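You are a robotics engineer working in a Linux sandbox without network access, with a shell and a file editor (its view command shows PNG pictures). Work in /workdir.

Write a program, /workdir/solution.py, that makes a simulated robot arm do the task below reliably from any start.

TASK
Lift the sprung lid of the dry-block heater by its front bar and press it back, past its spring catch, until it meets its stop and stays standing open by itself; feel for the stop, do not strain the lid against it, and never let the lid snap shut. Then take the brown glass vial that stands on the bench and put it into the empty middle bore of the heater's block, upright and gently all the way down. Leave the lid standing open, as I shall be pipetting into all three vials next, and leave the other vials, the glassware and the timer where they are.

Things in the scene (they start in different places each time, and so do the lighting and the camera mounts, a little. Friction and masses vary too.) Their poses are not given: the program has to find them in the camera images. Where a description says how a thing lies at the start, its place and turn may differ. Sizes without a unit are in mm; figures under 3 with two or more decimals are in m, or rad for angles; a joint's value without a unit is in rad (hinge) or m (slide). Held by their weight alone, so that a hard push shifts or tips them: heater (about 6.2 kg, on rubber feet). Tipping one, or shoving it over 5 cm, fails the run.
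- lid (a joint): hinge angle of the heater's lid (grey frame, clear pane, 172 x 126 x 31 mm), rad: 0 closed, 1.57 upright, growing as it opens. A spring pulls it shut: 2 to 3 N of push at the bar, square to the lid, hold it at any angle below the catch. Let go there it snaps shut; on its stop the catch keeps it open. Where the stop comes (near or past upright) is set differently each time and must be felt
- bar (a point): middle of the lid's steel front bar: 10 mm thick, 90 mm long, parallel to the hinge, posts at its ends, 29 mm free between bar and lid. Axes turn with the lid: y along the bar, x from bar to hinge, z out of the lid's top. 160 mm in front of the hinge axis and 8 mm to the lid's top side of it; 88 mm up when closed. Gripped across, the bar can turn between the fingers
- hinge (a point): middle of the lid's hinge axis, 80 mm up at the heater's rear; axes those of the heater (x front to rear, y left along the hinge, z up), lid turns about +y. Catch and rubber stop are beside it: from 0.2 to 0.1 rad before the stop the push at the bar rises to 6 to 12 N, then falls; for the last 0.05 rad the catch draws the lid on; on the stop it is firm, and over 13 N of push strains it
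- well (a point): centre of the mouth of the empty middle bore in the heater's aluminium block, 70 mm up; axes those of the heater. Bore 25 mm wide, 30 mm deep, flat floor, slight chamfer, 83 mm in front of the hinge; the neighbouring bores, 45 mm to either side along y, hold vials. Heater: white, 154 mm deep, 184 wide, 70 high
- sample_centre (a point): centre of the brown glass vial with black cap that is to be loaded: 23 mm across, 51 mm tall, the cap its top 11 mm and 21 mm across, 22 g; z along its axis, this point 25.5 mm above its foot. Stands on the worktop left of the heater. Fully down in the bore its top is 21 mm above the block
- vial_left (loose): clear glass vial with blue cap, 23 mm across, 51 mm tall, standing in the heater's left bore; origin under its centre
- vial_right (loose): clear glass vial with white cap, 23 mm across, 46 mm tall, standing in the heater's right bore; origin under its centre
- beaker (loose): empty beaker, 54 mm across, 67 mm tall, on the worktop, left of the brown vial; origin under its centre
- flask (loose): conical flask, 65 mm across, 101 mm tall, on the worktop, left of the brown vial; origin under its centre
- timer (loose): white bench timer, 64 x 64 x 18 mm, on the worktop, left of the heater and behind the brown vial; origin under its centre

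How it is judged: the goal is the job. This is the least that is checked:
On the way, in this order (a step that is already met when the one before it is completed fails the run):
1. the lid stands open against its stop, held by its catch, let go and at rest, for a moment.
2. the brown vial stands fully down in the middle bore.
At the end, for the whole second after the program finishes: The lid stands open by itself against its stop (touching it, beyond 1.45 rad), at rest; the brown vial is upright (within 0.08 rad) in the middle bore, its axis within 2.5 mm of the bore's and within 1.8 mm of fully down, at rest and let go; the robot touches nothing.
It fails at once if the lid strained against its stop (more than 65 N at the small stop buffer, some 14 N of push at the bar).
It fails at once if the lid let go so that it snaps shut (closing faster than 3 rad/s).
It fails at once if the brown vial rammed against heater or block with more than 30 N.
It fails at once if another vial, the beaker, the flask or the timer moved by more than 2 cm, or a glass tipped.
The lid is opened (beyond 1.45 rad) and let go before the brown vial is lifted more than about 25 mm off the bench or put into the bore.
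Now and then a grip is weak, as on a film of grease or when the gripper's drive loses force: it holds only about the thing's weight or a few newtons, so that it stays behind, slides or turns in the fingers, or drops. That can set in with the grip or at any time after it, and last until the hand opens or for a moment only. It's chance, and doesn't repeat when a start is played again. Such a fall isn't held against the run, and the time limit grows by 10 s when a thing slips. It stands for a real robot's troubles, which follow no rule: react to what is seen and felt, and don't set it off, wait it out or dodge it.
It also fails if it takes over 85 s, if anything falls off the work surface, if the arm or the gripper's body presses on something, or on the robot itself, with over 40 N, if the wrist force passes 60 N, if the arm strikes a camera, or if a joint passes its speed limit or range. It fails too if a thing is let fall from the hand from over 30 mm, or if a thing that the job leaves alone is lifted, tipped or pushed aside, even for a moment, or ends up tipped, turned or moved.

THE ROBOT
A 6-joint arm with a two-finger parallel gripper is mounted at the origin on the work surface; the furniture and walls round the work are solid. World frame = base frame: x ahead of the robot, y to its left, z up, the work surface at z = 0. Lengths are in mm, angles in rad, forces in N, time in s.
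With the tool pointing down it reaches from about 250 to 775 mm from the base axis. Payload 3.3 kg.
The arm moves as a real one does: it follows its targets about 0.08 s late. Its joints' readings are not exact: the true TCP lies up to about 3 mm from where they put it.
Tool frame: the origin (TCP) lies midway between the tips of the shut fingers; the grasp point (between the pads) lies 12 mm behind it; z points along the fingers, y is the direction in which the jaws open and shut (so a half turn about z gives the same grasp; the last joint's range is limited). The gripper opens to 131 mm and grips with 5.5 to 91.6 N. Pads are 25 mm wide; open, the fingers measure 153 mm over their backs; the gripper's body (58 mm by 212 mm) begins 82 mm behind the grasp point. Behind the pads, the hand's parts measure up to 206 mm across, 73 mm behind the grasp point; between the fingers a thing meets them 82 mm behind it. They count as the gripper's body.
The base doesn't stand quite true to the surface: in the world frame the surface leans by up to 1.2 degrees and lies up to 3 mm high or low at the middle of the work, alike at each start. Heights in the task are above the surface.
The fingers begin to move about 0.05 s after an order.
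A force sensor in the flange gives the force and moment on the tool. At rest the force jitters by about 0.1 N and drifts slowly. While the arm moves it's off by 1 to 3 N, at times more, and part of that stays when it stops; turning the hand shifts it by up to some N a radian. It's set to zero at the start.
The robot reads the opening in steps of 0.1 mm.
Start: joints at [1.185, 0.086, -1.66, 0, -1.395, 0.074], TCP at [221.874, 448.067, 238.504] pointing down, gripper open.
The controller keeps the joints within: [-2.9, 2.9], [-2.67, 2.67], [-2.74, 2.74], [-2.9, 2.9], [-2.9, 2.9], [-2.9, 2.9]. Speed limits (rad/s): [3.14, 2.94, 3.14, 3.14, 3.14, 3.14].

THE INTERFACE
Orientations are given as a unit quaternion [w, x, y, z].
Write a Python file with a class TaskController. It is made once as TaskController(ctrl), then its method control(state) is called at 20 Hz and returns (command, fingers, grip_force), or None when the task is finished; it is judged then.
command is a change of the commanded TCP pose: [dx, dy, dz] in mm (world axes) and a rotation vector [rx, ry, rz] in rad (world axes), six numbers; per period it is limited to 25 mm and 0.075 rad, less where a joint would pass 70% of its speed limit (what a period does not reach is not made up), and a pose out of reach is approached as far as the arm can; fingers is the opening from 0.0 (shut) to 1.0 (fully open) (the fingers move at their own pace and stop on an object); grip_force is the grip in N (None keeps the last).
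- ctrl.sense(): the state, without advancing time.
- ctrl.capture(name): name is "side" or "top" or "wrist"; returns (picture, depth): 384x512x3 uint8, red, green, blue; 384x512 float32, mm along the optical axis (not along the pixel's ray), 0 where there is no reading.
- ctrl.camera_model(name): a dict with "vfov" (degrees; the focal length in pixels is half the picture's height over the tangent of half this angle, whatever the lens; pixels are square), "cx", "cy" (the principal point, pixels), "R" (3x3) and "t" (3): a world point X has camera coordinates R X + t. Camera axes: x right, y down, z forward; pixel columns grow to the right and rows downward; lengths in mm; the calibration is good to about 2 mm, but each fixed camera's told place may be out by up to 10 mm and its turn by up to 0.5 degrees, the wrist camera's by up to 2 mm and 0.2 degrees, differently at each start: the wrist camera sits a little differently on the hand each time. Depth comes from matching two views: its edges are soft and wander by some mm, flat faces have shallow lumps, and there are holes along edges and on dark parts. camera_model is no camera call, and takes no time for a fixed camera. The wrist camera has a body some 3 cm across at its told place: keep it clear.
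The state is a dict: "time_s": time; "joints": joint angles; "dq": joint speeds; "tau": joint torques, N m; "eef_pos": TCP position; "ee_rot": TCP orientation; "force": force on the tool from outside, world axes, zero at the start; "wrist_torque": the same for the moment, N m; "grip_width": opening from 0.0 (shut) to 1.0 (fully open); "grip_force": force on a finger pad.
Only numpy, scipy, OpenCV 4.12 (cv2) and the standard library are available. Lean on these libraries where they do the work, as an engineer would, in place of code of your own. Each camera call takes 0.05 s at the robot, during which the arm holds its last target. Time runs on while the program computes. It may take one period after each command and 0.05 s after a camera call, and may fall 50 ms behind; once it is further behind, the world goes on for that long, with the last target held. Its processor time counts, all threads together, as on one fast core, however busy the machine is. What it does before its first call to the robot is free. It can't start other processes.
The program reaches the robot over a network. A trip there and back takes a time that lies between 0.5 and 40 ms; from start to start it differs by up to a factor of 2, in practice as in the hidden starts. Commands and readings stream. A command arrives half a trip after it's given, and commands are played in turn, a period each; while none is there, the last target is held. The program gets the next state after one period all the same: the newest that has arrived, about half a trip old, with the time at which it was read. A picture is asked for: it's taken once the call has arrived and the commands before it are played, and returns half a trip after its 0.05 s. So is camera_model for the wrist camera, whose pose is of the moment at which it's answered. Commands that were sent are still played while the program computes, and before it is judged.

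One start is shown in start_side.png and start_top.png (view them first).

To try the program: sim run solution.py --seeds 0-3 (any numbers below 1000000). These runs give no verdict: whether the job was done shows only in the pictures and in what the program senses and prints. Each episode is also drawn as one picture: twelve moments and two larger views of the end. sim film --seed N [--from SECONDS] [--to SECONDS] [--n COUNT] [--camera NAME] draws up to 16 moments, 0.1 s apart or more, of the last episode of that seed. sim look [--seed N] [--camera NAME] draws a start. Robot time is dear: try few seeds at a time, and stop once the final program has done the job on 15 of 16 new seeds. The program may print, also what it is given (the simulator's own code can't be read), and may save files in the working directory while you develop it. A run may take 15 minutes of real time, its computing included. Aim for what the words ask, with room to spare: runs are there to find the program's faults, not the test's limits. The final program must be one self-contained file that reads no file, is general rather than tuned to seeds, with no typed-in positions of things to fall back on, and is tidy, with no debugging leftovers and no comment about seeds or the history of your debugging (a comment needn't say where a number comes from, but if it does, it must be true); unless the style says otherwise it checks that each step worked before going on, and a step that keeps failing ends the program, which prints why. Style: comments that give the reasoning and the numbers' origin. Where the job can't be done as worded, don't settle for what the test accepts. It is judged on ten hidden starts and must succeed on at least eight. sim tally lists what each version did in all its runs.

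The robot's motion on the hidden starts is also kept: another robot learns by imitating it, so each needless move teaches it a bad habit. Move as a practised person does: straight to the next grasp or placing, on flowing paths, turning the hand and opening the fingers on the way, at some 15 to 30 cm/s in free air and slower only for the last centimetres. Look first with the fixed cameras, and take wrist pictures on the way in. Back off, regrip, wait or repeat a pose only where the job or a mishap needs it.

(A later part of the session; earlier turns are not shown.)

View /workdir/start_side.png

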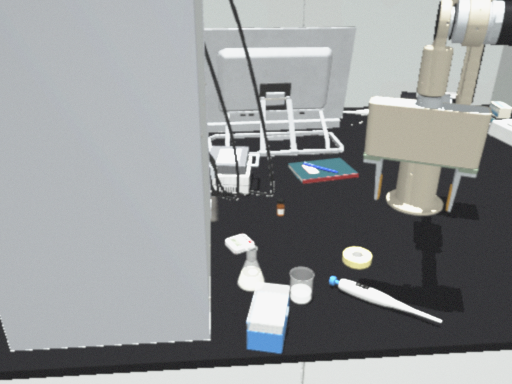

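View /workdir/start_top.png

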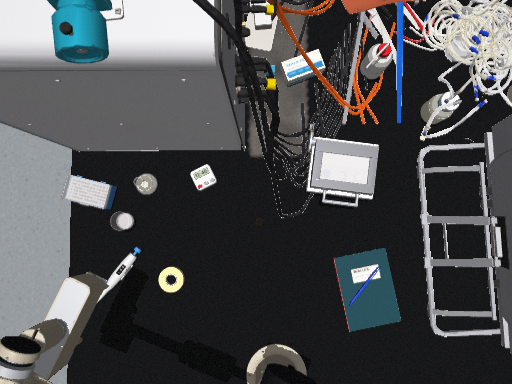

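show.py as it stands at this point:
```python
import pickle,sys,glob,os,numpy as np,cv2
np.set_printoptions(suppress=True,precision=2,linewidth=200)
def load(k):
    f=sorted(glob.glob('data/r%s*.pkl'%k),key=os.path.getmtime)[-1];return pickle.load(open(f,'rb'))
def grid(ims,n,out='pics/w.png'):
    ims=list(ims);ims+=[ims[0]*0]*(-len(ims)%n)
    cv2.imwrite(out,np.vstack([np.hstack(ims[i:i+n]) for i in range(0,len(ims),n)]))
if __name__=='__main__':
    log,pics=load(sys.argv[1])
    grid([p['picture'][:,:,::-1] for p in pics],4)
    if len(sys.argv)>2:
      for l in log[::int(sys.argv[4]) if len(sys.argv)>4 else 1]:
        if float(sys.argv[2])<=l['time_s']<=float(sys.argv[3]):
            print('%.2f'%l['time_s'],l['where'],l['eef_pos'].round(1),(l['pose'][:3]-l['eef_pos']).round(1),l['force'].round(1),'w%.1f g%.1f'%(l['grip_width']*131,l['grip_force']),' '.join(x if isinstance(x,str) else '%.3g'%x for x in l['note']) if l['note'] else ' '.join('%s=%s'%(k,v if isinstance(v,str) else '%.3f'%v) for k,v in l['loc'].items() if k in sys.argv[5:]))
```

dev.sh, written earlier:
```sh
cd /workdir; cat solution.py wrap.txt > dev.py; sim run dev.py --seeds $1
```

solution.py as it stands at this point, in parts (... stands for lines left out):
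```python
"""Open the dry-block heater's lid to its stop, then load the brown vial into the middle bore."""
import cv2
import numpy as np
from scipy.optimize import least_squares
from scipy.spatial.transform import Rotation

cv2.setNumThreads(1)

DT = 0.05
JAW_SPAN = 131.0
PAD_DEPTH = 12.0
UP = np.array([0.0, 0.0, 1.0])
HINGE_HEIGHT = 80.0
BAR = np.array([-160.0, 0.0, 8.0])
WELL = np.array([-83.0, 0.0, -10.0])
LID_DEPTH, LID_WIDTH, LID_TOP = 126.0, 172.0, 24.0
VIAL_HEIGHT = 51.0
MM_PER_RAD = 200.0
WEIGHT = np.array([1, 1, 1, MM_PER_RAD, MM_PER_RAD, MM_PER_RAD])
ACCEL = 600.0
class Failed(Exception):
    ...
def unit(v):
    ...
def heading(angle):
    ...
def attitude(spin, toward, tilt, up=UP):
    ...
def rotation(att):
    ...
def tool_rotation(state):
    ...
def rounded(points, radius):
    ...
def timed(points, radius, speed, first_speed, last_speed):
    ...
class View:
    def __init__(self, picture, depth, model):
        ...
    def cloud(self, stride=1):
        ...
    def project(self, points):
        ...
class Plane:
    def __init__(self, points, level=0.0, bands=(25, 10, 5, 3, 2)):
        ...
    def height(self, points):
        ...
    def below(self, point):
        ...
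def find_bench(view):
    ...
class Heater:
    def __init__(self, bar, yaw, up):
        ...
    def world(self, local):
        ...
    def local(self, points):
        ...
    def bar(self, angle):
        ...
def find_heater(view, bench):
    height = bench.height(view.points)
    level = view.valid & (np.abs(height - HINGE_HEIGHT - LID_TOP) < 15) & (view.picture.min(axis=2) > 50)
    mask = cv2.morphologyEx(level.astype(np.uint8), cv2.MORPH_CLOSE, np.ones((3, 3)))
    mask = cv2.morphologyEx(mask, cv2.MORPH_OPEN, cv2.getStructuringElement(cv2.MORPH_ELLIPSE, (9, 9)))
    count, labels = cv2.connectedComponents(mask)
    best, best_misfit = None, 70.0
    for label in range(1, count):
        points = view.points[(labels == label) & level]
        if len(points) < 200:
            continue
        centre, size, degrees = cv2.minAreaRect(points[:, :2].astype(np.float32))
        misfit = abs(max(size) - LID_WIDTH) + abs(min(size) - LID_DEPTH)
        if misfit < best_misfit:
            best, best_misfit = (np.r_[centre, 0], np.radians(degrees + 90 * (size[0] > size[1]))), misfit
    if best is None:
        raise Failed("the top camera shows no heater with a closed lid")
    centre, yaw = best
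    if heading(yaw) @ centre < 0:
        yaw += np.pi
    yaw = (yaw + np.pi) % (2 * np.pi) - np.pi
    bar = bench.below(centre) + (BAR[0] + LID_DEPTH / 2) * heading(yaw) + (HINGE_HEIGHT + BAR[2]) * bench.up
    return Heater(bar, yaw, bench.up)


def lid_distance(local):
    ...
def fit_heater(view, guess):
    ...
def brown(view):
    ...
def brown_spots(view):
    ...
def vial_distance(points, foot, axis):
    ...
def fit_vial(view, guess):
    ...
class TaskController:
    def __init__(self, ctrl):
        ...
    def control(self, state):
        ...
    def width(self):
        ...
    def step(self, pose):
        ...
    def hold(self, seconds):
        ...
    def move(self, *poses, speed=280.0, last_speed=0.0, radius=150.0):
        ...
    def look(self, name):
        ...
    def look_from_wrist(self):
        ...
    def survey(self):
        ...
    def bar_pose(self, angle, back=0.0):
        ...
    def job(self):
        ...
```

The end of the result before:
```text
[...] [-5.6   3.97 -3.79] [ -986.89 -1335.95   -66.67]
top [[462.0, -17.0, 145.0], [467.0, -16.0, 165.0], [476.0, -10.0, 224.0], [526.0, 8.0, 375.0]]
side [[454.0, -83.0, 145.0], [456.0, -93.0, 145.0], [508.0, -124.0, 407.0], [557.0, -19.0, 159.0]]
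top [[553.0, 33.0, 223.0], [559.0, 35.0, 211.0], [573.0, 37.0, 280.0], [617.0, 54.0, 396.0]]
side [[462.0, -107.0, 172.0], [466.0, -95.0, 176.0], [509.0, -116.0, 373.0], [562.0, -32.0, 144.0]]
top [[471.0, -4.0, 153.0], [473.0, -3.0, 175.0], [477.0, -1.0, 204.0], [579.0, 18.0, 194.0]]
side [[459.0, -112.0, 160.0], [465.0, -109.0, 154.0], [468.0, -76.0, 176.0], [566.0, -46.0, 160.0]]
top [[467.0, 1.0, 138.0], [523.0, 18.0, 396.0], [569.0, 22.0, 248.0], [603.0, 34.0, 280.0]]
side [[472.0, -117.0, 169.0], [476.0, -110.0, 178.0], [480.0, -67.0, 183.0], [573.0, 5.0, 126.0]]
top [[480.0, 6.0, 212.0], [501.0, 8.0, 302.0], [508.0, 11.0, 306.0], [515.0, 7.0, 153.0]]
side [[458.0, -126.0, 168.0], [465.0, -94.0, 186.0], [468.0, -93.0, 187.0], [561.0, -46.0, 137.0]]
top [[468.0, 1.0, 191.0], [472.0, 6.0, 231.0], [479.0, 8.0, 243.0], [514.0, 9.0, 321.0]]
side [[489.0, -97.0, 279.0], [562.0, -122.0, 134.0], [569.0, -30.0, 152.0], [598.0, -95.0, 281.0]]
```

```bash
cd /workdir; cp solution.py old1.py; cat > solution.py <<'E'
"""Open the dry-block heater's lid to its stop, then load the brown vial into the middle bore.

The fixed cameras place heater and vial to a centimetre or two. A wrist picture on the way
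in to each grasp or placing brings that to a millimetre, and touch does the rest.

The job is one generator that yields a command per control period. A hand pose is six numbers:
the TCP (mm) and an attitude (rad), which is a spin about the vertical and then a lean, given as
a horizontal rotation vector. Unlike quaternions, these say which way round a half turn goes.
"""
import cv2
import numpy as np
from scipy.optimize import least_squares
from scipy.spatial.transform import Rotation

cv2.setNumThreads(1)        # the processor time of all threads counts against the period

UP = np.array([0.0, 0.0, 1.0])

# The robot, from its description.
DT = 0.05
JAW_SPAN = 131.0
PAD_DEPTH = 12.0            # grasp point behind the TCP
NEAREST, FARTHEST = 250.0, 775.0

# The heater, from its description. Points are relative to the hinge, in the heater's axes.
HINGE_HEIGHT = 80.0
BAR = np.array([-160.0, 0.0, 8.0])
WELL = np.array([-83.0, 0.0, -10.0])
BORE_DEPTH = 30.0
LID_DEPTH, LID_WIDTH = 126.0, 172.0
LID_TOP = 24.0              # measured in wrist depth pictures

# The vial, from its description.
VIAL_HEIGHT, VIAL_RADIUS = 51.0, 11.5
CAP_HEIGHT, CAP_RADIUS = 11.0, 10.5

# Only the top 21 mm of a seated vial show, so it is held by its cap, with the fingertips 3 mm
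# clear of the wider glass. The hand leans back, which puts the wrist camera straight above the
# vial and keeps camera and gripper body away from the open lid and from whatever is behind.
HOLD_HEIGHT = 43.0
VIAL_TILT = 0.3

MM_PER_RAD = 200.0          # a turn counts as this much path: 300 mm/s is the 1.5 rad/s allowed
WEIGHT = np.array([1, 1, 1, MM_PER_RAD, MM_PER_RAD, MM_PER_RAD])
CRUISE, ACCEL = 280.0, 600.0
ATTEMPTS = 4


class Failed(Exception):
    """The job cannot go on."""


class Mishap(Exception):
    """A step did not work, but can be tried again."""


# ---------------------------------------------------------------- poses and paths

def unit(v):
    return v / np.linalg.norm(v)


def heading(angle):
    return np.array([np.cos(angle), np.sin(angle), 0.0])


def attitude(spin, toward, tilt, up=UP):
    """Tool x at azimuth `spin`; the fingers point `tilt` off the downward normal, to `toward`."""
    lean = tilt * heading(toward - np.pi / 2) + np.cross(UP, up)
    return np.array([spin, lean[0], lean[1]])


def rotation(att):
    return Rotation.from_rotvec([att[1], att[2], 0]) * Rotation.from_euler("xz", [np.pi, att[0]])


def tool_rotation(state):
    return Rotation.from_quat(state["ee_rot"], scalar_first=True)


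def shifted(pose, offset):
    return np.r_[pose[:3] + offset, pose[3:]]


def rounded(points):
    """The polyline with its corners rounded into parabolas, in steps of about 2 mm."""
    curve = [points[:1]]
    u = np.linspace(0, 1, 300)[:, None]
    for i in range(1, len(points) - 1):
        back, ahead = points[i - 1] - points[i], points[i + 1] - points[i]
        back, ahead = back * (0.7 if i == 1 else 0.5), ahead * (0.7 if i == len(points) - 2 else 0.5)
        curve.append(points[i] + (1 - u) ** 2 * back + u ** 2 * ahead)
    curve = np.vstack(curve + [points[-1:]])
    length = np.r_[0, np.cumsum(np.linalg.norm(np.diff(curve, axis=0), axis=1))]
    s = np.linspace(0, length[-1], int(length[-1] / 2) + 4)
    return s, np.column_stack([np.interp(s, length, column) for column in curve.T])


def timed(points, speed, first_speed, last_speed):
    """One point per period along the rounded path, within limits of speed and acceleration."""
    s, path = rounded(points)
    bend = np.linalg.norm(np.diff(path, 2, axis=0), axis=1) / s[1] ** 2
    v2 = np.r_[first_speed ** 2, np.minimum(speed ** 2, 1.5 * ACCEL / (bend + 1e-9)), last_speed ** 2]
    v2 = np.minimum(v2, (max(last_speed, 15) + 5 * (s[-1] - s)) ** 2)   # a hard stop overshoots
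    ramp = 2 * ACCEL * s
    v2 = np.minimum(np.minimum.accumulate(v2 - ramp) + ramp,
                    np.minimum.accumulate((v2 + ramp)[::-1])[::-1] - ramp)
    v = np.sqrt(np.maximum(v2, 1.0))
    t = np.r_[0, np.cumsum(2 * s[1] / (v[1:] + v[:-1]))]
    ticks = np.linspace(0, t[-1], max(round(t[-1] / DT), 1) + 1)[1:]
    return np.column_stack([np.interp(ticks, t, column) for column in path.T])


# ---------------------------------------------------------------- seeing

class View:
    """A picture with the world point of every pixel."""

    def __init__(self, picture, depth, model):
        self.picture, self.depth, self.valid = picture, depth, depth > 0
        self.focal = depth.shape[0] / 2 / np.tan(np.radians(model["vfov"]) / 2)
        self.centre = np.array([model["cx"], model["cy"]])
        self.R = np.asarray(model["R"])
        self.eye = -self.R.T @ model["t"]
        rows, cols = np.indices(depth.shape)
        local = np.dstack([cols - self.centre[0], rows - self.centre[1], np.full(depth.shape, self.focal)])
        local *= depth[..., None] / self.focal
        self.points = (local.reshape(-1, 3) @ self.R + self.eye).reshape(local.shape)

    def cloud(self, stride=1):
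        return self.points[::stride, ::stride][self.valid[::stride, ::stride]]

    def project(self, points):
        local = (points - self.eye) @ self.R.T
        return self.centre + self.focal * local[..., :2] / local[..., 2:]


class Plane:
    """The nearly level plane at about z = `level`, fitted to ever narrower bands of points."""

    def __init__(self, points, level, bands):
        design = np.c_[points[:, :2], np.ones(len(points))]
        self.coef = np.array([0.0, 0.0, level])
        for band in bands:
            near = np.abs(design @ self.coef - points[:, 2]) < band
            if near.sum() < 50:
                raise Mishap("no flat surface in the picture where one should be")
            self.coef = np.linalg.lstsq(design[near], points[near, 2], rcond=None)[0]
        self.up = unit(np.r_[-self.coef[:2], 1])

    def height(self, points):
        return points[..., 2] - points[..., :2] @ self.coef[:2] - self.coef[2]

    def below(self, point):
        return point - self.height(point) * self.up


def find_bench(view):
    """Every picture gets its own bench plane, so that heights are free of that camera's error."""
    points = view.cloud(5)
    return Plane(points[np.hypot(points[:, 0], points[:, 1]) < FARTHEST], 0.0, (25, 10, 5, 3, 2))


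class Heater:
    """The heater's frame, placed by the middle of the closed lid's bar."""

    def __init__(self, bar, yaw, up):
        self.yaw, self.up = yaw, up
        self.y = unit(np.cross(up, heading(yaw)))
        self.x = np.cross(self.y, up)
        self.axes = np.array([self.x, self.y, up])
        self.hinge = bar - BAR @ self.axes

    def world(self, local):
        return self.hinge + np.asarray(local) @ self.axes

    def local(self, points):
        return (points - self.hinge) @ self.axes.T

    def bar(self, angle):
        return self.world(Rotation.from_euler("y", angle).apply(BAR))


def find_heater(view, bench):
    """From above, the closed lid is the one light rectangle of its size and height."""
    level = np.abs(bench.height(view.points) - HINGE_HEIGHT - LID_TOP) < 15
    level &= view.valid & (view.picture.min(axis=2) > 50)
    mask = cv2.morphologyEx(level.astype(np.uint8), cv2.MORPH_CLOSE, np.ones((3, 3)))
    mask = cv2.morphologyEx(mask, cv2.MORPH_OPEN, cv2.getStructuringElement(cv2.MORPH_ELLIPSE, (9, 9)))
    count, labels = cv2.connectedComponents(mask)
    best, least_misfit = None, 70.0
    for label in range(1, count):
        points = view.points[(labels == label) & level]
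        if len(points) < 200:
            continue
        centre, size, degrees = cv2.minAreaRect(points[:, :2].astype(np.float32))
        misfit = abs(max(size) - LID_WIDTH) + abs(min(size) - LID_DEPTH)
        if misfit < least_misfit:
            best, least_misfit = (np.r_[centre, 0], np.radians(degrees + 90 * (size[0] > size[1]))), misfit
    if best is None:
        raise Mishap("the top camera shows no heater with a closed lid")
    centre, yaw = best
    rear = heading(yaw) * np.sign(heading(yaw) @ centre)    # the bar is on the robot's side
    bar = bench.below(centre) + (BAR[0] + LID_DEPTH / 2) * rear + (HINGE_HEIGHT + BAR[2]) * bench.up
    return Heater(bar, np.arctan2(rear[1], rear[0]), bench.up)


def lid_distance(local):
    """Distance from the surface of the closed lid's bar, posts and frame."""
    x, y, z = local[:, 0], np.abs(local[:, 1]), local[:, 2]
    bar = np.sqrt((x - BAR[0]) ** 2 + np.maximum(y - 45, 0) ** 2 + (z - BAR[2]) ** 2) - 5
    post = np.sqrt(np.maximum(BAR[0] - x, 0) ** 2 + (y - 45) ** 2 + (z - BAR[2]) ** 2) - 4.5
    sides = np.c_[-LID_DEPTH - x, y - LID_WIDTH / 2, z - LID_TOP]
    frame = np.linalg.norm(np.maximum(sides, 0), axis=1) + np.minimum(sides.max(axis=1), 0)
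    return np.minimum(np.minimum(bar, post), frame)


def fit_heater(view, guess):
    """Fit bar, posts and the lid's front to a wrist picture."""
    bench = find_bench(view)
    points = view.cloud(2)
    points = points[np.abs(bench.height(points) - 96) < 16]     # above the housing, up to the lid
    guess = Heater(bench.below(guess.bar(0)) + (HINGE_HEIGHT + BAR[2]) * bench.up, guess.yaw, bench.up)

    # The guess may be out by the width of the gap behind the bar, so start from the lid's
    # front edge and the middle of what sticks out before it.
    local = guess.local(points)
    local = local[(np.abs(local[:, 0] + LID_DEPTH) < 80) & (np.abs(local[:, 1]) < 85)]
    top = local[(np.abs(local[:, 2] - LID_TOP) < 4) & (np.abs(local[:, 1]) < 40)]
    if len(top) < 100:
        raise Mishap("the wrist camera does not see the closed lid")
    edge = np.percentile(top[:, 0], 3)
    handle = local[(local[:, 0] < edge - 15) & (np.abs(local[:, 2] - BAR[2] - 3) < 6)]
    if len(handle) < 30:
        raise Mishap("the wrist camera does not see the bar")
    x = np.r_[guess.world(BAR + [edge + LID_DEPTH, np.percentile(handle[:, 1], [3, 97]).mean(), 0]), guess.yaw]

    for scale in (4, 1):
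        local = Heater(x[:3], x[3], bench.up).local(points)
        front = points[(np.abs(local[:, 0] + 145) < 33) & (np.abs(local[:, 1]) < 100)]
        front = front[::len(front) // 600 + 1]
        fit = least_squares(lambda x: lid_distance(Heater(x[:3], x[3], bench.up).local(front)), x,
                            loss="cauchy", f_scale=scale, x_scale=[1, 1, 1, 0.01], xtol=1e-5, max_nfev=15)
        x = fit.x
    heater = Heater(x[:3], x[3], bench.up)
    on_bar = (heater.local(front)[:, 0] < BAR[0] + 6) & (np.abs(fit.fun) < 1.5)
    if on_bar.sum() < 25 or np.median(np.abs(fit.fun)) > 1.2:
        raise Mishap("the wrist picture does not fit the lid")
    return heater


def brown(view):
    """Brown glass; the hue band stops short of the red and the yellow things on the bench."""
    return cv2.inRange(cv2.cvtColor(view.picture, cv2.COLOR_RGB2HSV), (7, 110, 35), (19, 255, 255)) > 0


def brown_spots(view, bench):
    """(area in mm^2, place on the bench) of each vial-sized brown patch low down within reach."""
    mask = brown(view)
    count, labels, stats, _ = cv2.connectedComponentsWithStats(cv2.dilate(mask.astype(np.uint8), np.ones((3, 3))))
    spots = []
    for label in range(1, count):
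        col, row, width, height, _ = stats[label]
        box = np.s_[row:row + height, col:col + width]
        own = (labels[box] == label) & mask[box] & view.valid[box]
        if own.sum() < 4:
            continue
        point = np.median(view.points[box][own], axis=0)
        pixel = np.median(view.depth[box][own]) / view.focal
        if ((max(width, height) - 2) * pixel < 65 and -15 < bench.height(point) < VIAL_HEIGHT
                and NEAREST < np.hypot(*point[:2]) < FARTHEST):
            spots.append((own.sum() * pixel ** 2, bench.below(point)))
    return spots


def disc_centre(points, start, reach):
    """The middle of the cluster of points nearest to `start`, and its members."""
    centre, members = start, points[:0]
    for radius in (reach, 20, 15, 14, 14):
        members = points[np.linalg.norm(points[:, :2] - centre[:2], axis=1) < radius]
        if len(members) < 20:
            return None, members
        centre = np.median(members, axis=0) if radius == reach else members.mean(axis=0)
    return centre, members


def fit_standing_vial(view, guess):
    """The foot of the standing vial and the bench's normal. The black cap hardly shows against
    the bench in colour, but in depth it is a disc at the vial's height."""
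    bench = find_bench(view)
    points = view.cloud()
    centre, cap = disc_centre(points[np.abs(bench.height(points) - VIAL_HEIGHT) < 2.5], guess, 40)
    if centre is not None:
        area = len(cap) * (np.linalg.norm(centre - view.eye) / view.focal) ** 2
        if 0.35 < area / (np.pi * CAP_RADIUS ** 2) < 1.4:
            return centre - VIAL_HEIGHT * bench.up, bench.up
    raise Mishap("the wrist camera does not see the vial standing there")


def fit_outline(view, centre, radius, axes, wall=0.0):
    """Slide a circle by up to 2.5 mm onto the outline of a dark disc in the colour picture,
    whose edges are sharper than those of depth. `wall` is the height of a cylinder under the
    disc: where it faces the camera, its lower rim is the outline."""
    angles = np.linspace(0, 2 * np.pi, 48, endpoint=False)
    outward = np.c_[np.cos(angles), np.sin(angles)] @ axes[:2]
    rim = centre + radius * outward
    rim -= np.outer(np.sum((view.eye - rim) * outward, axis=1) > 0, wall * axes[2])
    steps = np.linspace(-2.5, 2.5, 21)
    shifts = np.stack(np.meshgrid(steps, steps), axis=-1).reshape(-1, 2) @ axes[:2]
    grey = cv2.cvtColor(view.picture, cv2.COLOR_RGB2GRAY).astype(np.float32)
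    inner, outer = (cv2.remap(grey, view.project(shifts[:, None] + rim + side * outward).astype(np.float32),
                              None, cv2.INTER_LINEAR) for side in (-0.6, 0.6))
    # The root lets every part of the outline have its say, in sun or in shadow.
    score = np.sqrt(np.maximum(outer - inner, 0) / (outer + 10)).mean(axis=1)
    return centre + shifts[score > 0.97 * score.max()].mean(axis=0)


def find_block(view, heater):
    points = view.cloud(2)
    local = heater.local(points)
    return Plane(points[(np.abs(local[:, 0] - WELL[0]) < 50) & (np.abs(local[:, 1]) < 85)],
                 heater.world(WELL)[2], (8, 4, 2, 1.5))


def find_well(view, heater):
    """The centre of the empty bore's mouth and the block's normal."""
    block = find_block(view, heater)
    points = view.cloud()
    height = block.height(points)
    deep = (height < -8) & (height > -BORE_DEPTH - 5)
    points, height = points[deep], height[deep]
    rays = points - view.eye                    # back along the line of sight, to the mouth
    centre, _ = disc_centre(points - rays * (height / (rays @ block.up))[:, None], heater.world(WELL), 24)
    if centre is None:
        raise Mishap("the wrist camera does not see the empty bore")
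    return fit_outline(view, centre, 13.0, heater.axes), block.up    # 12.5 mm and half a chamfer


def find_held_cap(view, tcp, heater):
    """The middle of the top of the cap between the fingers."""
    expected = tcp + (VIAL_HEIGHT - HOLD_HEIGHT) * heater.up
    points = view.points[view.valid & (view.picture.max(axis=2) < 120)]
    local = (points - expected) @ heater.axes.T
    points = points[(np.abs(local[:, 0]) < 18) & (np.abs(local[:, 1]) < 8) & (np.abs(local[:, 2]) < 12)]
    if len(points) < 100:
        raise Mishap("the wrist camera does not see the cap between the fingers")
    level = np.median(points[:, 2])
    along = np.percentile((points[np.abs(points[:, 2] - level) < 2.5] - expected) @ heater.x, [4, 96]).mean()
    centre = expected + along * heater.x
    centre[2] = level
    return fit_outline(view, centre, CAP_RADIUS, heater.axes, wall=CAP_HEIGHT)


def crowding(points, pose):
    """How many of the points lie within 25 mm of the gripper's body or the wrist camera."""
    local = rotation(pose[3:]).inv().apply(points - pose[:3])
    return np.sum((local[:, 0] > -54) & (local[:, 0] < np.where(local[:, 2] < -145, 106, 54))
                  & (np.abs(local[:, 1]) < 131) & (local[:, 2] < -60) & (local[:, 2] > -260))


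# ---------------------------------------------------------------- the robot

class Robot:
    """Motion, fingers and cameras. Methods that take time are generators of commands."""

    def __init__(self, ctrl):
        self.ctrl = ctrl
        self.state = ctrl.sense()
        self.fingers, self.grip, self.speed = JAW_SPAN, 20.0, 0.0
        tool = tool_rotation(self.state)
        x = tool.apply([1, 0, 0])
        self.pose = np.r_[self.tcp, np.arctan2(x[1], x[0]), 0, 0]
        # The wrist camera's place on the hand is read once, while the arm stands still.
        self.lens = ctrl.camera_model("wrist")
        self.camera_turn = self.lens["R"] @ tool.as_matrix()
        self.camera_place = tool.inv().apply(-self.lens["R"].T @ self.lens["t"] - self.tcp)

    @property
    def tcp(self):
        return self.state["eef_pos"]

    @property
    def force(self):
        return self.state["force"]

    @property
    def width(self):
        return self.state["grip_width"] * JAW_SPAN

    def step(self, pose):
        turn = rotation(pose[3:]) * rotation(self.pose[3:]).inv()
        command = np.r_[pose[:3] - self.pose[:3], turn.as_rotvec()]
        self.speed = np.linalg.norm((pose - self.pose) * WEIGHT) / DT
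        self.pose = np.array(pose)
        return command

    def hold(self, seconds):
        for _ in range(round(seconds / DT)):
            yield self.step(self.pose)

    def move(self, *poses, speed=CRUISE, last_speed=0.0, check=None):
        """Sweep past the poses to the last one; on a bump, back away the way the hand came."""
        points = [self.pose * WEIGHT]
        for pose in poses:
            if np.linalg.norm(pose * WEIGHT - points[-1]) > 0.01:
                points.append(pose * WEIGHT)
        if len(points) < 2:
            return
        free, trail = self.force, [self.pose]
        for pose in timed(np.array(points), speed, self.speed, last_speed) / WEIGHT:
            if np.linalg.norm(self.force - free) > 15:      # motion alone reads up to some 6 N
                for earlier in trail[-2:-8:-1]:
                    yield self.step(earlier)
                raise Mishap("the hand bumped into something")
            if check:
                check()
            trail.append(pose)
            yield self.step(pose)

    def brake(self, velocity):
        for share in (0.75, 0.5, 0.25, 0.0):
            yield self.step(self.pose + share * velocity)

    def close(self, grip):
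        """Close the fingers until they have met something, or each other."""
        self.fingers, self.grip = 0.0, grip
        yield from self.hold(0.2)
        for _ in range(20):
            width = self.width
            yield from self.hold(DT)
            if abs(width - self.width) < 0.3:
                return

    def open(self, width):
        self.fingers = width
        for _ in range(20):
            if self.width > width - 3:
                return
            yield from self.hold(DT)

    def look(self, name):
        return View(*self.ctrl.capture(name), self.ctrl.camera_model(name))

    def look_from_wrist(self):
        """A wrist picture, which may be taken on the move, and the TCP at that moment.
        Comparing moving with still pictures puts the exposure 0.054 s before the next state."""
        before = self.state
        picture, depth = self.ctrl.capture("wrist")
        after = self.state = self.ctrl.sense()
        share = 1 - 0.054 / max(after["time_s"] - before["time_s"], 0.054)
        tcp = before["eef_pos"] + share * (after["eef_pos"] - before["eef_pos"])
        turn = (tool_rotation(after) * tool_rotation(before).inv()).as_rotvec()
        tool = Rotation.from_rotvec(share * turn) * tool_rotation(before)
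        R = self.camera_turn @ tool.as_matrix().T
        return View(picture, depth, dict(self.lens, R=R, t=-R @ (tcp + tool.apply(self.camera_place)))), tcp


# ---------------------------------------------------------------- the job

class TaskController:
    def __init__(self, ctrl):
        self.robot = Robot(ctrl)
        self.script = self.job()

    def control(self, state):
        robot = self.robot
        robot.state = state
        try:
            return next(self.script), robot.fingers / JAW_SPAN, robot.grip
        except StopIteration:
            self.say("done: the lid stands open and the vial is seated")
        except (Failed, Mishap) as reason:
            self.say(f"stopped: {reason}")
        return None

    def say(self, text):
        print(f"{self.robot.state['time_s']:5.1f} s  {text}")

    def job(self):
        self.survey()
        yield from self.grip_bar(self.way_to_heater())
        angle = yield from self.swing_lid()
        yield from self.let_go_of_lid()
        yield from self.grip_vial(self.way_from_lid(angle))
        yield from self.carry_vial()
        yield from self.lower_vial()
        yield from self.let_go_of_vial()

    def survey(self):
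        top, side = self.robot.look("top"), self.robot.look("side")
        benches = find_bench(top), find_bench(side)
        self.heater = find_heater(top, benches[0])
        spots = brown_spots(top, benches[0]) + brown_spots(side, benches[1])
        if not spots:
            raise Mishap("the fixed cameras show no brown vial")
        self.vial = max(spots, key=lambda spot: spot[0])[1]
        self.vial[2] = 0
        points = np.vstack([top.cloud(), side.cloud()])
        points = points[(points[:, 2] > 130) & (points[:, 2] < 400) & (points[:, 0] > 350)]
        self.tall = points
        between = np.sort(points[(points[:, 1] > self.heater.hinge[1]) & (points[:, 1] < self.vial[1] + 100), 0])
        self.lane = between[1] - 45 if len(between) > 1 else FARTHEST
        print("lane", self.lane, "vial", self.vial)

    def crossing(self, start, end):
        """Two poses between `start` and `end` that keep in front of what hangs over the bench."""
        poses = [start + share * (end - start) for share in (0.25, 0.75)]
        return [np.r_[min(pose[0], self.lane), pose[1:]] for pose in poses]

    # ---- the lid

    def bar_pose(self, angle, back=0.0):
        heater = self.heater
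        att = attitude(heater.yaw - np.pi / 2, heater.yaw, np.interp(angle, [0.2, 1.1], [0.5, 0.15]), heater.up)
        return np.r_[heater.bar(angle) + (PAD_DEPTH - back) * rotation(att).apply(UP), att]

    def way_to_heater(self):
        end = self.bar_pose(0, 180)
        middle = (self.robot.pose + end) / 2
        middle[:2] = unit(middle[:2]) * 380
        return [middle, end]

    def grip_bar(self, way):
        robot = self.robot
        robot.fingers = 28.0
        yield from robot.move(*way, self.bar_pose(0, 120), speed=320, last_speed=100)
        view, _ = robot.look_from_wrist()
        yield from robot.move(self.bar_pose(0, 110), speed=100, last_speed=100)
        self.heater = fit_heater(view, self.heater)
        yield from robot.move(self.bar_pose(0, 60), self.bar_pose(0), speed=150)
        yield from robot.hold(0.05)
        yield from robot.close(20)
        if not 7 < robot.width < 12:
            raise Mishap(f"the fingers closed to {robot.width:.1f} mm, not on the bar")

    def swing_lid(self):
        robot, heater = self.robot, self.heater
        angle, rate, phase = 0.0, 0.0, "lift"
        offsets, peak, offset = [], 0.0, 0.0
        while True:
            tangent = unit(np.cross(heater.y, heater.bar(angle) - heater.hinge))
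            wrist, pad = -robot.force @ tangent, 2 * robot.state["grip_force"]
            if angle > 0.9:
                robot.fingers, robot.grip = 12.0, 40.0
            if phase == "lift" and angle > 1.2:
                offsets.append(wrist - pad)
                offset = np.median(offsets[-15:])
                peak = max(peak, pad)
                if peak > 4.5 and pad < peak - 2:
                    phase, crest = "crest", angle
            push = wrist - offset
            if phase == "crest" and push < 0.7:
                phase = "drawn"
            if phase == "drawn" and push > 3:
                break
            if pad > 16 or angle > 2.1 or (phase == "crest" and angle > crest + 0.2):
                break
            want = {"lift": np.interp(angle, [0.85, 1.2], [0.9, 0.18]), "crest": 0.04, "drawn": 0.04}[phase]
            rate += np.clip(want - rate, -0.15, 0.1)
            angle += rate * DT
            self.note = (angle, wrist, pad, push, phase)
            yield robot.step(self.bar_pose(angle))
        self.say(f"stop felt at {angle:.2f} rad; catch {peak:.1f} N {phase}")
        yield from robot.hold(0.2)
        return angle

    def let_go_of_lid(self):
        robot = self.robot
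        yield from robot.open(28)
        yield from robot.hold(0.1)
        if robot.state["grip_force"] > 0.4:
            raise Failed("lid leans")

    def way_from_lid(self, angle):
        out = self.bar_pose(angle, 50)
        front = np.r_[self.heater.world([-170, 0, 180]), attitude(self.heater.yaw - 0.4, self.heater.yaw, VIAL_TILT)]
        return [out, front]

    # ---- the vial

    def grip_vial(self, way):
        robot = self.robot
        near = self.tall[np.linalg.norm(self.tall[:, :2] - self.vial[:2], axis=1) < 200]
        spin = min(np.linspace(-0.5, 0.5, 11), key=lambda spin: 10 * abs(spin - self.heater.yaw) + crowding(
            near, np.r_[self.vial + HOLD_HEIGHT * UP, attitude(spin, spin, VIAL_TILT)]))
        over = np.r_[self.vial - 45 * heading(spin) + 140 * UP, attitude(spin, spin, VIAL_TILT)]
        robot.fingers = 28.0
        yield from robot.move(*way, *self.crossing(way[-1], shifted(over, 40 * UP)), shifted(over, 40 * UP), over, last_speed=60)
        robot.fingers = 42.0
        view, _ = robot.look_from_wrist()
        yield from robot.move(shifted(over, -6 * UP), speed=60, last_speed=60)
        foot, up = fit_standing_vial(view, self.vial)
        print("spin", spin, "foot", foot)
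        grasp = np.r_[foot + HOLD_HEIGHT * up, attitude(spin, spin, VIAL_TILT, up)]
        yield from robot.move(shifted(grasp, 45 * up - 5 * heading(spin)), grasp, speed=170)
        yield from robot.hold(0.1)
        yield from robot.close(25)
        print("width", robot.width, robot.tcp - grasp[:3])
        self.check_vial()

    def check_vial(self):
        if not 18 < self.robot.width < 25:
            raise Mishap("the vial is not between the fingers")

    def carry_vial(self):
        robot, heater = self.robot, self.heater
        att = attitude(heater.yaw, heater.yaw, VIAL_TILT, heater.up)
        hover = np.r_[heater.world(WELL + [-42, 0, HOLD_HEIGHT + 25]), att]
        lifted, front = shifted(robot.pose, 60 * UP), shifted(hover, -60 * heater.x + 15 * UP)
        yield from robot.move(lifted, *self.crossing(lifted, front), front, hover, last_speed=20, check=self.check_vial)
        yield from robot.move(shifted(hover, 3 * heater.x), speed=20, last_speed=20)
        view, tcp = robot.look_from_wrist()
        yield from robot.move(shifted(hover, 5 * heater.x), speed=20, last_speed=20)
        self.well, up = find_well(view, heater)
        self.hang = find_held_cap(view, tcp, heater) - tcp - VIAL_HEIGHT * up
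        print("well", heater.local(self.well) - WELL, "hang", heater.axes @ self.hang, up - heater.up)
        self.up = up

    def lower_vial(self):
        robot, up = self.robot, self.up
        mouth = np.r_[self.well - self.hang, robot.pose[3:]]
        yield from robot.move(shifted(mouth, 20 * up), shifted(mouth, 6 * up), speed=90, last_speed=15, check=self.check_vial)
        free = robot.force
        trim = np.zeros(3)
        height = 6.0
        while height > -BORE_DEPTH - 6:
            error = robot.tcp - mouth[:3]
            depth = -error @ up
            force = robot.force - free
            if depth < -3:
                free = free + 0.5 * force
            if depth < 0:
                trim -= 0.12 * (error + depth * up)
            side = force - (force @ up) * up
            trim += 0.04 * (side - np.clip(side, -1.5, 1.5))
            if force @ up > 3:
                break
            height -= DT * np.interp(-height, [5, 9, 20, 26], [12, 35, 35, 8])
            self.note = (depth, *(error + depth * up), *force)
            yield robot.step(shifted(mouth, height * up + trim))
        print("depth", depth, force)
        if depth < BORE_DEPTH - 3:
            yield from robot.hold(0.4)
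            yield from robot.move(shifted(robot.pose, 4 * up))
            yield from robot.hold(0.4)
            raise Mishap("rim")

    def let_go_of_vial(self):
        robot = self.robot
        yield from robot.open(31)
        yield from robot.move(shifted(robot.pose, 30 * UP), shifted(robot.pose, 60 * UP - 30 * self.heater.x), speed=150)
        yield from robot.hold(0.1)
        view, _ = robot.look_from_wrist()
E
cat > wrap.txt <<'E'

import pickle as _pk, time as _tm, traceback as _tb
_Base = TaskController
class TaskController(_Base):
    def __init__(s, ctrl):
        s._log=[]; s._pics=[]; s.note=None
        _Base.__init__(s, ctrl)
        r=s.robot; l0,l1=r.look,r.look_from_wrist
        def look(name): v=l0(name); s._keep(name,v,None); return v
        def lw(): v,t=l1(); s._keep('wrist',v,t); return v,t
        r.look,r.look_from_wrist=look,lw
    def _keep(s,name,v,tcp):
        s._pics.append(dict(name=name,t=s.robot.state['time_s'],picture=v.picture,depth=v.depth,model=dict(vfov=2*np.degrees(np.arctan(192/v.focal)),cx=v.centre[0],cy=v.centre[1],R=v.R,t=-v.R@v.eye),tcp=tcp,heater=(s.heater.bar(0),s.heater.yaw,s.heater.up) if hasattr(s,'heater') else None,vial=getattr(s,'vial',None),width=s.robot.width))
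    def control(s, st):
        t=_tm.process_time()
        try: r=_Base.control(s, st)
        except Exception: print(_tb.format_exc()); r=None
        g=s.script; names=[];loc={}
        while g is not None and getattr(g,'gi_frame',None):
            names.append(g.gi_code.co_name); loc.update({k:(float(v) if not isinstance(v,str) else v) for k,v in g.gi_frame.f_locals.items() if isinstance(v,(float,str,np.floating))}); g=g.gi_yieldfrom
        s._log.append(dict(st,pose=s.robot.pose.copy(),note=s.note,fingers=s.robot.fingers,cpu=_tm.process_time()-t,where='/'.join(names[1:]),loc=loc)); s.note=None
        if r is None:
            key='%d'%(abs(s.robot.ctrl.camera_model('top')['t'][0])*1000)+'_%d'%(_tm.time()%100000)
            _pk.dump((s._log,s._pics),open('/workdir/data/r%s.pkl'%key,'wb')); print('saved r'+key)
        elif '_inject' in globals(): r=_inject(s,r,names,loc)
        return r
E
cat > t4.py <<'E'
from solution import *
from show import *
import time
log,pics=load('')
for i in (7,8):
    p=pics[i];v=View(p['picture'],p['depth'],p['model']);h=Heater(*p['heater']);t=time.time()
    w,up=find_well(v,h);c=find_held_cap(v,p['tcp'],h);print(h.local(w)-WELL,h.axes@(c-p['tcp']),time.time()-t)
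E
python3 t4.py && sh dev.sh 5
```

```text
[-3.65 -2.69 -0.8 ] [-1.88  0.9   7.94] 0.04113316535949707
[-3.32 -2.6  -0.75] [-1.8   0.86  7.92] 0.027712345123291016
seed 5: ran (17.03 s)
  peaks (forces smoothed over 0.04 s; joint_speed as a share of its limit): {'wrist_N': 12.05, 'joint_speed': 0.38}
  printed:
    lane 414.7781551737991 vial [522.34035765  19.87814855   0.        ]
      5.1 s  stop felt at 0.00 rad; catch 0.0 N lift
    spin -0.19999999999999996 foot [518.60113417  19.34431361  -0.65176238]
    width 20.63564567769477 [0.34221868 0.25143392 0.85989804]
    well [25.97757927 -0.34108966 56.67280939] hang [ 29.9565025    1.61763497 -34.60642353] [-0.56666745  0.15591827 -0.14325849]
    depth 15.007179795275523 [0.19350674 0.20841598 4.47835238]
     15.7 s  stopped: rim
    saved r67507_21667
seed 5 drawn, picture: /workdir/pics/film_10_5.png
1 run
```

```bash
cd /workdir; sed -i 's/if pad > 16 or angle > 2.1/if (angle > 1.2 and pad > 16) or angle > 2.1/' solution.py; python3 show.py '' 5.5 13 3
```

View /workdir/pics/film_10_5.png

View /workdir/pics/w.png

```text
5.50 let_go_of_lid/open/hold [ 427.5 -223.2   80.9] [-0.2 -0.2 -0.6] [ 0.1 -2.9  0.2] w24.8 g0.0 
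5.65 grip_vial/move [ 427.5 -223.2   80.9] [-0.7 -0.   0.5] [-0.1 -3.  -0.2] w27.8 g0.0 
5.80 grip_vial/move [ 427.5 -223.2   81.2] [-5.   1.8 10.2] [ 0.4 -3.4 -0.2] w27.9 g0.0 
5.95 grip_vial/move [ 423.  -221.3   90.7] [-7.   2.9 21.9] [-0.4 -3.1 -0.3] w27.9 g0.0 
6.10 grip_vial/move [ 415.5 -217.8  112. ] [-2.1  1.3 26.7] [-1.1 -2.2 -0.6] w27.9 g0.0 
6.25 grip_vial/move [ 413.4 -216.7  139.3] [ 0.5  1.  24.2] [-0.4 -2.6 -0.1] w27.9 g0.0 
6.40 grip_vial/move [ 414.7 -216.2  164.9] [ 1.2  0.6 21.1] [ 0.4 -2.6 -0.4] w27.9 g0.0 
6.55 grip_vial/move [ 416.8 -215.8  187.3] [ 1.8  0.4 19.7] [ 0.7 -2.9 -0.9] w27.9 g0.0 
6.70 grip_vial/move [ 419.7 -215.8  210.6] [ 1.2  2.5 16.7] [ 0.8 -1.   2.3] w27.9 g0.0 
6.85 grip_vial/move [ 421.5 -214.6  230.8] [ 0.9  7.3 14.4] [ 2.4 -1.3 -1.2] w28.1 g0.0 
7.00 grip_vial/move [ 423.2 -208.7  248.4] [-1.2 12.9  5.7] [ 2.4 -1.8  0.9] w28.1 g0.0 
7.15 grip_vial/move [ 423.8 -196.2  255.1] [-4.5 17.5 -4.3] [-0.4 -1.4 -1. ] w28.1 g0.0 
7.30 grip_vial/move [ 421.6 -178.9  253.5] [ -5.2  28.2 -12.3] [ 1.5 -2.6  1.6] w28.1 g0.0 
7.45 grip_vial/move [ 416.4 -149.7  242.4] [ -1.4  35.7 -13.8] [ 1.4 -3.4  0.7] w28.1 g0.0 
7.60 grip_vial/move [ 414.8 -113.1  230.2] [  0.6  36.  -14.1] [ 1.3 -1.7 -0.1] w28.1 g0.0 
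7.75 grip_vial/move [415.5 -75.9 217.8] [  7.   35.2 -14.1] [ 0.9 -0.5 -0.5] w28.1 g0.0 
7.90 grip_vial/move [423.1 -39.6 208.1] [ 17.7  31.8 -15.6] [ 2.2 -0.4  0.5] w28.1 g0.0 
8.05 grip_vial/move [438.9  -6.9 194.1] [ 26.8  23.7 -13.9] [ 2.   0.2 -0.5] w28.1 g0.0 
8.20 grip_vial/move [464.5  17.6 181.6] [ 12.9  10.5 -21.1] [1.7 0.2 0.3] w28.1 g0.0 
8.35 grip_vial/move [477.7  29.  162.8] [  0.5  -0.1 -19.4] [2.7 0.4 0.7] w28.1 g0.0 
8.57 grip_vial/move [477.6  29.6 141.7] [ 0.6 -0.8 -7.7] [ 1.5 -0.1 -0.7] w28.1 g0.0 
8.72 grip_vial/move [480.1  30.3 137. ] [  7.7  -3.6 -15.7] [ 1.6 -0.4  0.7] w40.1 g0.0 
8.88 grip_vial/move [486.8  28.  120.8] [ 15.   -4.7 -20.6] [ 1.1 -0.4  2.1] w41.9 g0.0 
9.03 grip_vial/move [499.4  24.3  97.5] [ 12.9  -3.4 -20.9] [ 0.6 -0.3  1. ] w42.0 g0.0 
9.18 grip_vial/move [509.7  21.8  73.7] [  7.   -1.9 -16.5] [ 0.9 -0.6  1.1] w42.0 g0.0 
9.32 grip_vial/move [516.1  21.1  55.9] [ 1.7 -1.4 -8.2] [2.3 0.3 0.6] w42.0 g0.0 
9.47 grip_vial/move [518.1  20.6  48. ] [ 0.1 -1.1 -4.3] [ 0.6 -0.9  0.3] w42.0 g0.0 
9.62 grip_vial/hold [518.7  20.2  44.5] [-0.3 -0.6 -2.2] [ 1.3 -0.5  0.5] w42.0 g0.0 
9.78 grip_vial/close/hold [518.8  19.9  43.3] [-0.4 -0.4 -0.9] [ 1.1 -0.7  0.5] w42.0 g0.0 
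9.93 grip_vial/close/hold [518.8  19.8  43.2] [-0.4 -0.3 -0.9] [ 1.4 -0.3  0.6] w22.3 g2.3 
10.07 carry_vial/move [518.8  19.8  43.2] [-0.4 -0.2  2.3] [ 1.3 -0.7  0.9] w20.6 g25.0 
10.22 carry_vial/move [517.9  19.4  43.5] [ 0.5  0.1 17.8] [ 2.3 -0.2 -1.2] w20.6 g25.0 
10.38 carry_vial/move [514.2  18.4  57. ] [-2.9 -2.9 29.6] [ 0.5 -0.7 -1.3] w20.6 g25.0 
10.53 carry_vial/move [510.6  15.1  85.2] [-23.  -12.8  19.1] [ 1.2 -0.1  1.1] w20.6 g25.0 
10.68 carry_vial/move [490.4   2.2 106.1] [-38.  -20.9   5.3] [1.9 0.6 1. ] w20.6 g25.0 
10.82 carry_vial/move [453.9 -19.4 112.9] [-28.3 -30.1   5.9] [ 1.3  1.1 -0.6] w20.6 g25.0 
10.97 carry_vial/move [426.6 -50.2 120.4] [-11.6 -38.3   7.7] [0.4 0.6 1.1] w20.6 g25.0 
11.12 carry_vial/move [413.9 -89.2 128. ] [  0.4 -39.8   9.7] [ 1.3 -0.2 -0.7] w20.6 g25.0 
11.28 carry_vial/move [ 413.8 -130.3  139.3] [ -2.5 -37.8   7.7] [ 1.3  1.1 -1.3] w20.6 g25.0 
11.43 carry_vial/move [ 411.  -169.2  148.2] [ -2.7 -26.8   4.7] [ 0.5 -1.2  1.2] w20.6 g25.0 
11.57 carry_vial/move [ 408.3 -197.3  154.1] [ 13.  -18.4  -3.1] [ 0.8 -0.7  0.5] w20.6 g25.0 
11.72 carry_vial/move [ 419.1 -215.9  152.7] [ 22.9 -10.   -8.1] [-0.5 -0.9  0.3] w20.6 g25.0 
11.88 carry_vial/move [ 439.8 -226.3  144.9] [13.4 -3.3 -4. ] [ 2.7 -2.2  0.7] w20.6 g25.0 
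12.03 carry_vial/move [ 449.9 -230.3  140.2] [ 8.5 -0.9 -1.1] [-1.1  0.4  1.4] w20.5 g25.0 
12.18 carry_vial/move [ 456.3 -232.3  139.6] [ 5.1  0.1 -1. ] [-1.4 -0.4  1.8] w20.4 g25.0 
12.41 carry_vial/move [ 462.  -232.8  139.2] [ 2.3 -0.4 -0.8] [-1.4 -0.3  1.8] w20.3 g25.0 
12.56 lower_vial/move [ 464.1 -233.   139.3] [ 4.8 -1.9  6.9] [-2.6  0.6  0.4] w20.3 g25.1 
12.71 lower_vial/move [ 470.3 -235.1  147. ] [ 5.4 -2.4 10.4] [-1.5  0.5 -0.2] w20.3 g25.1 
12.86 lower_vial/move [ 478.2 -238.1  159.6] [ 5.6 -2.4  7.9] [ 1.9 -0.4 -0.5] w20.4 g24.7
```

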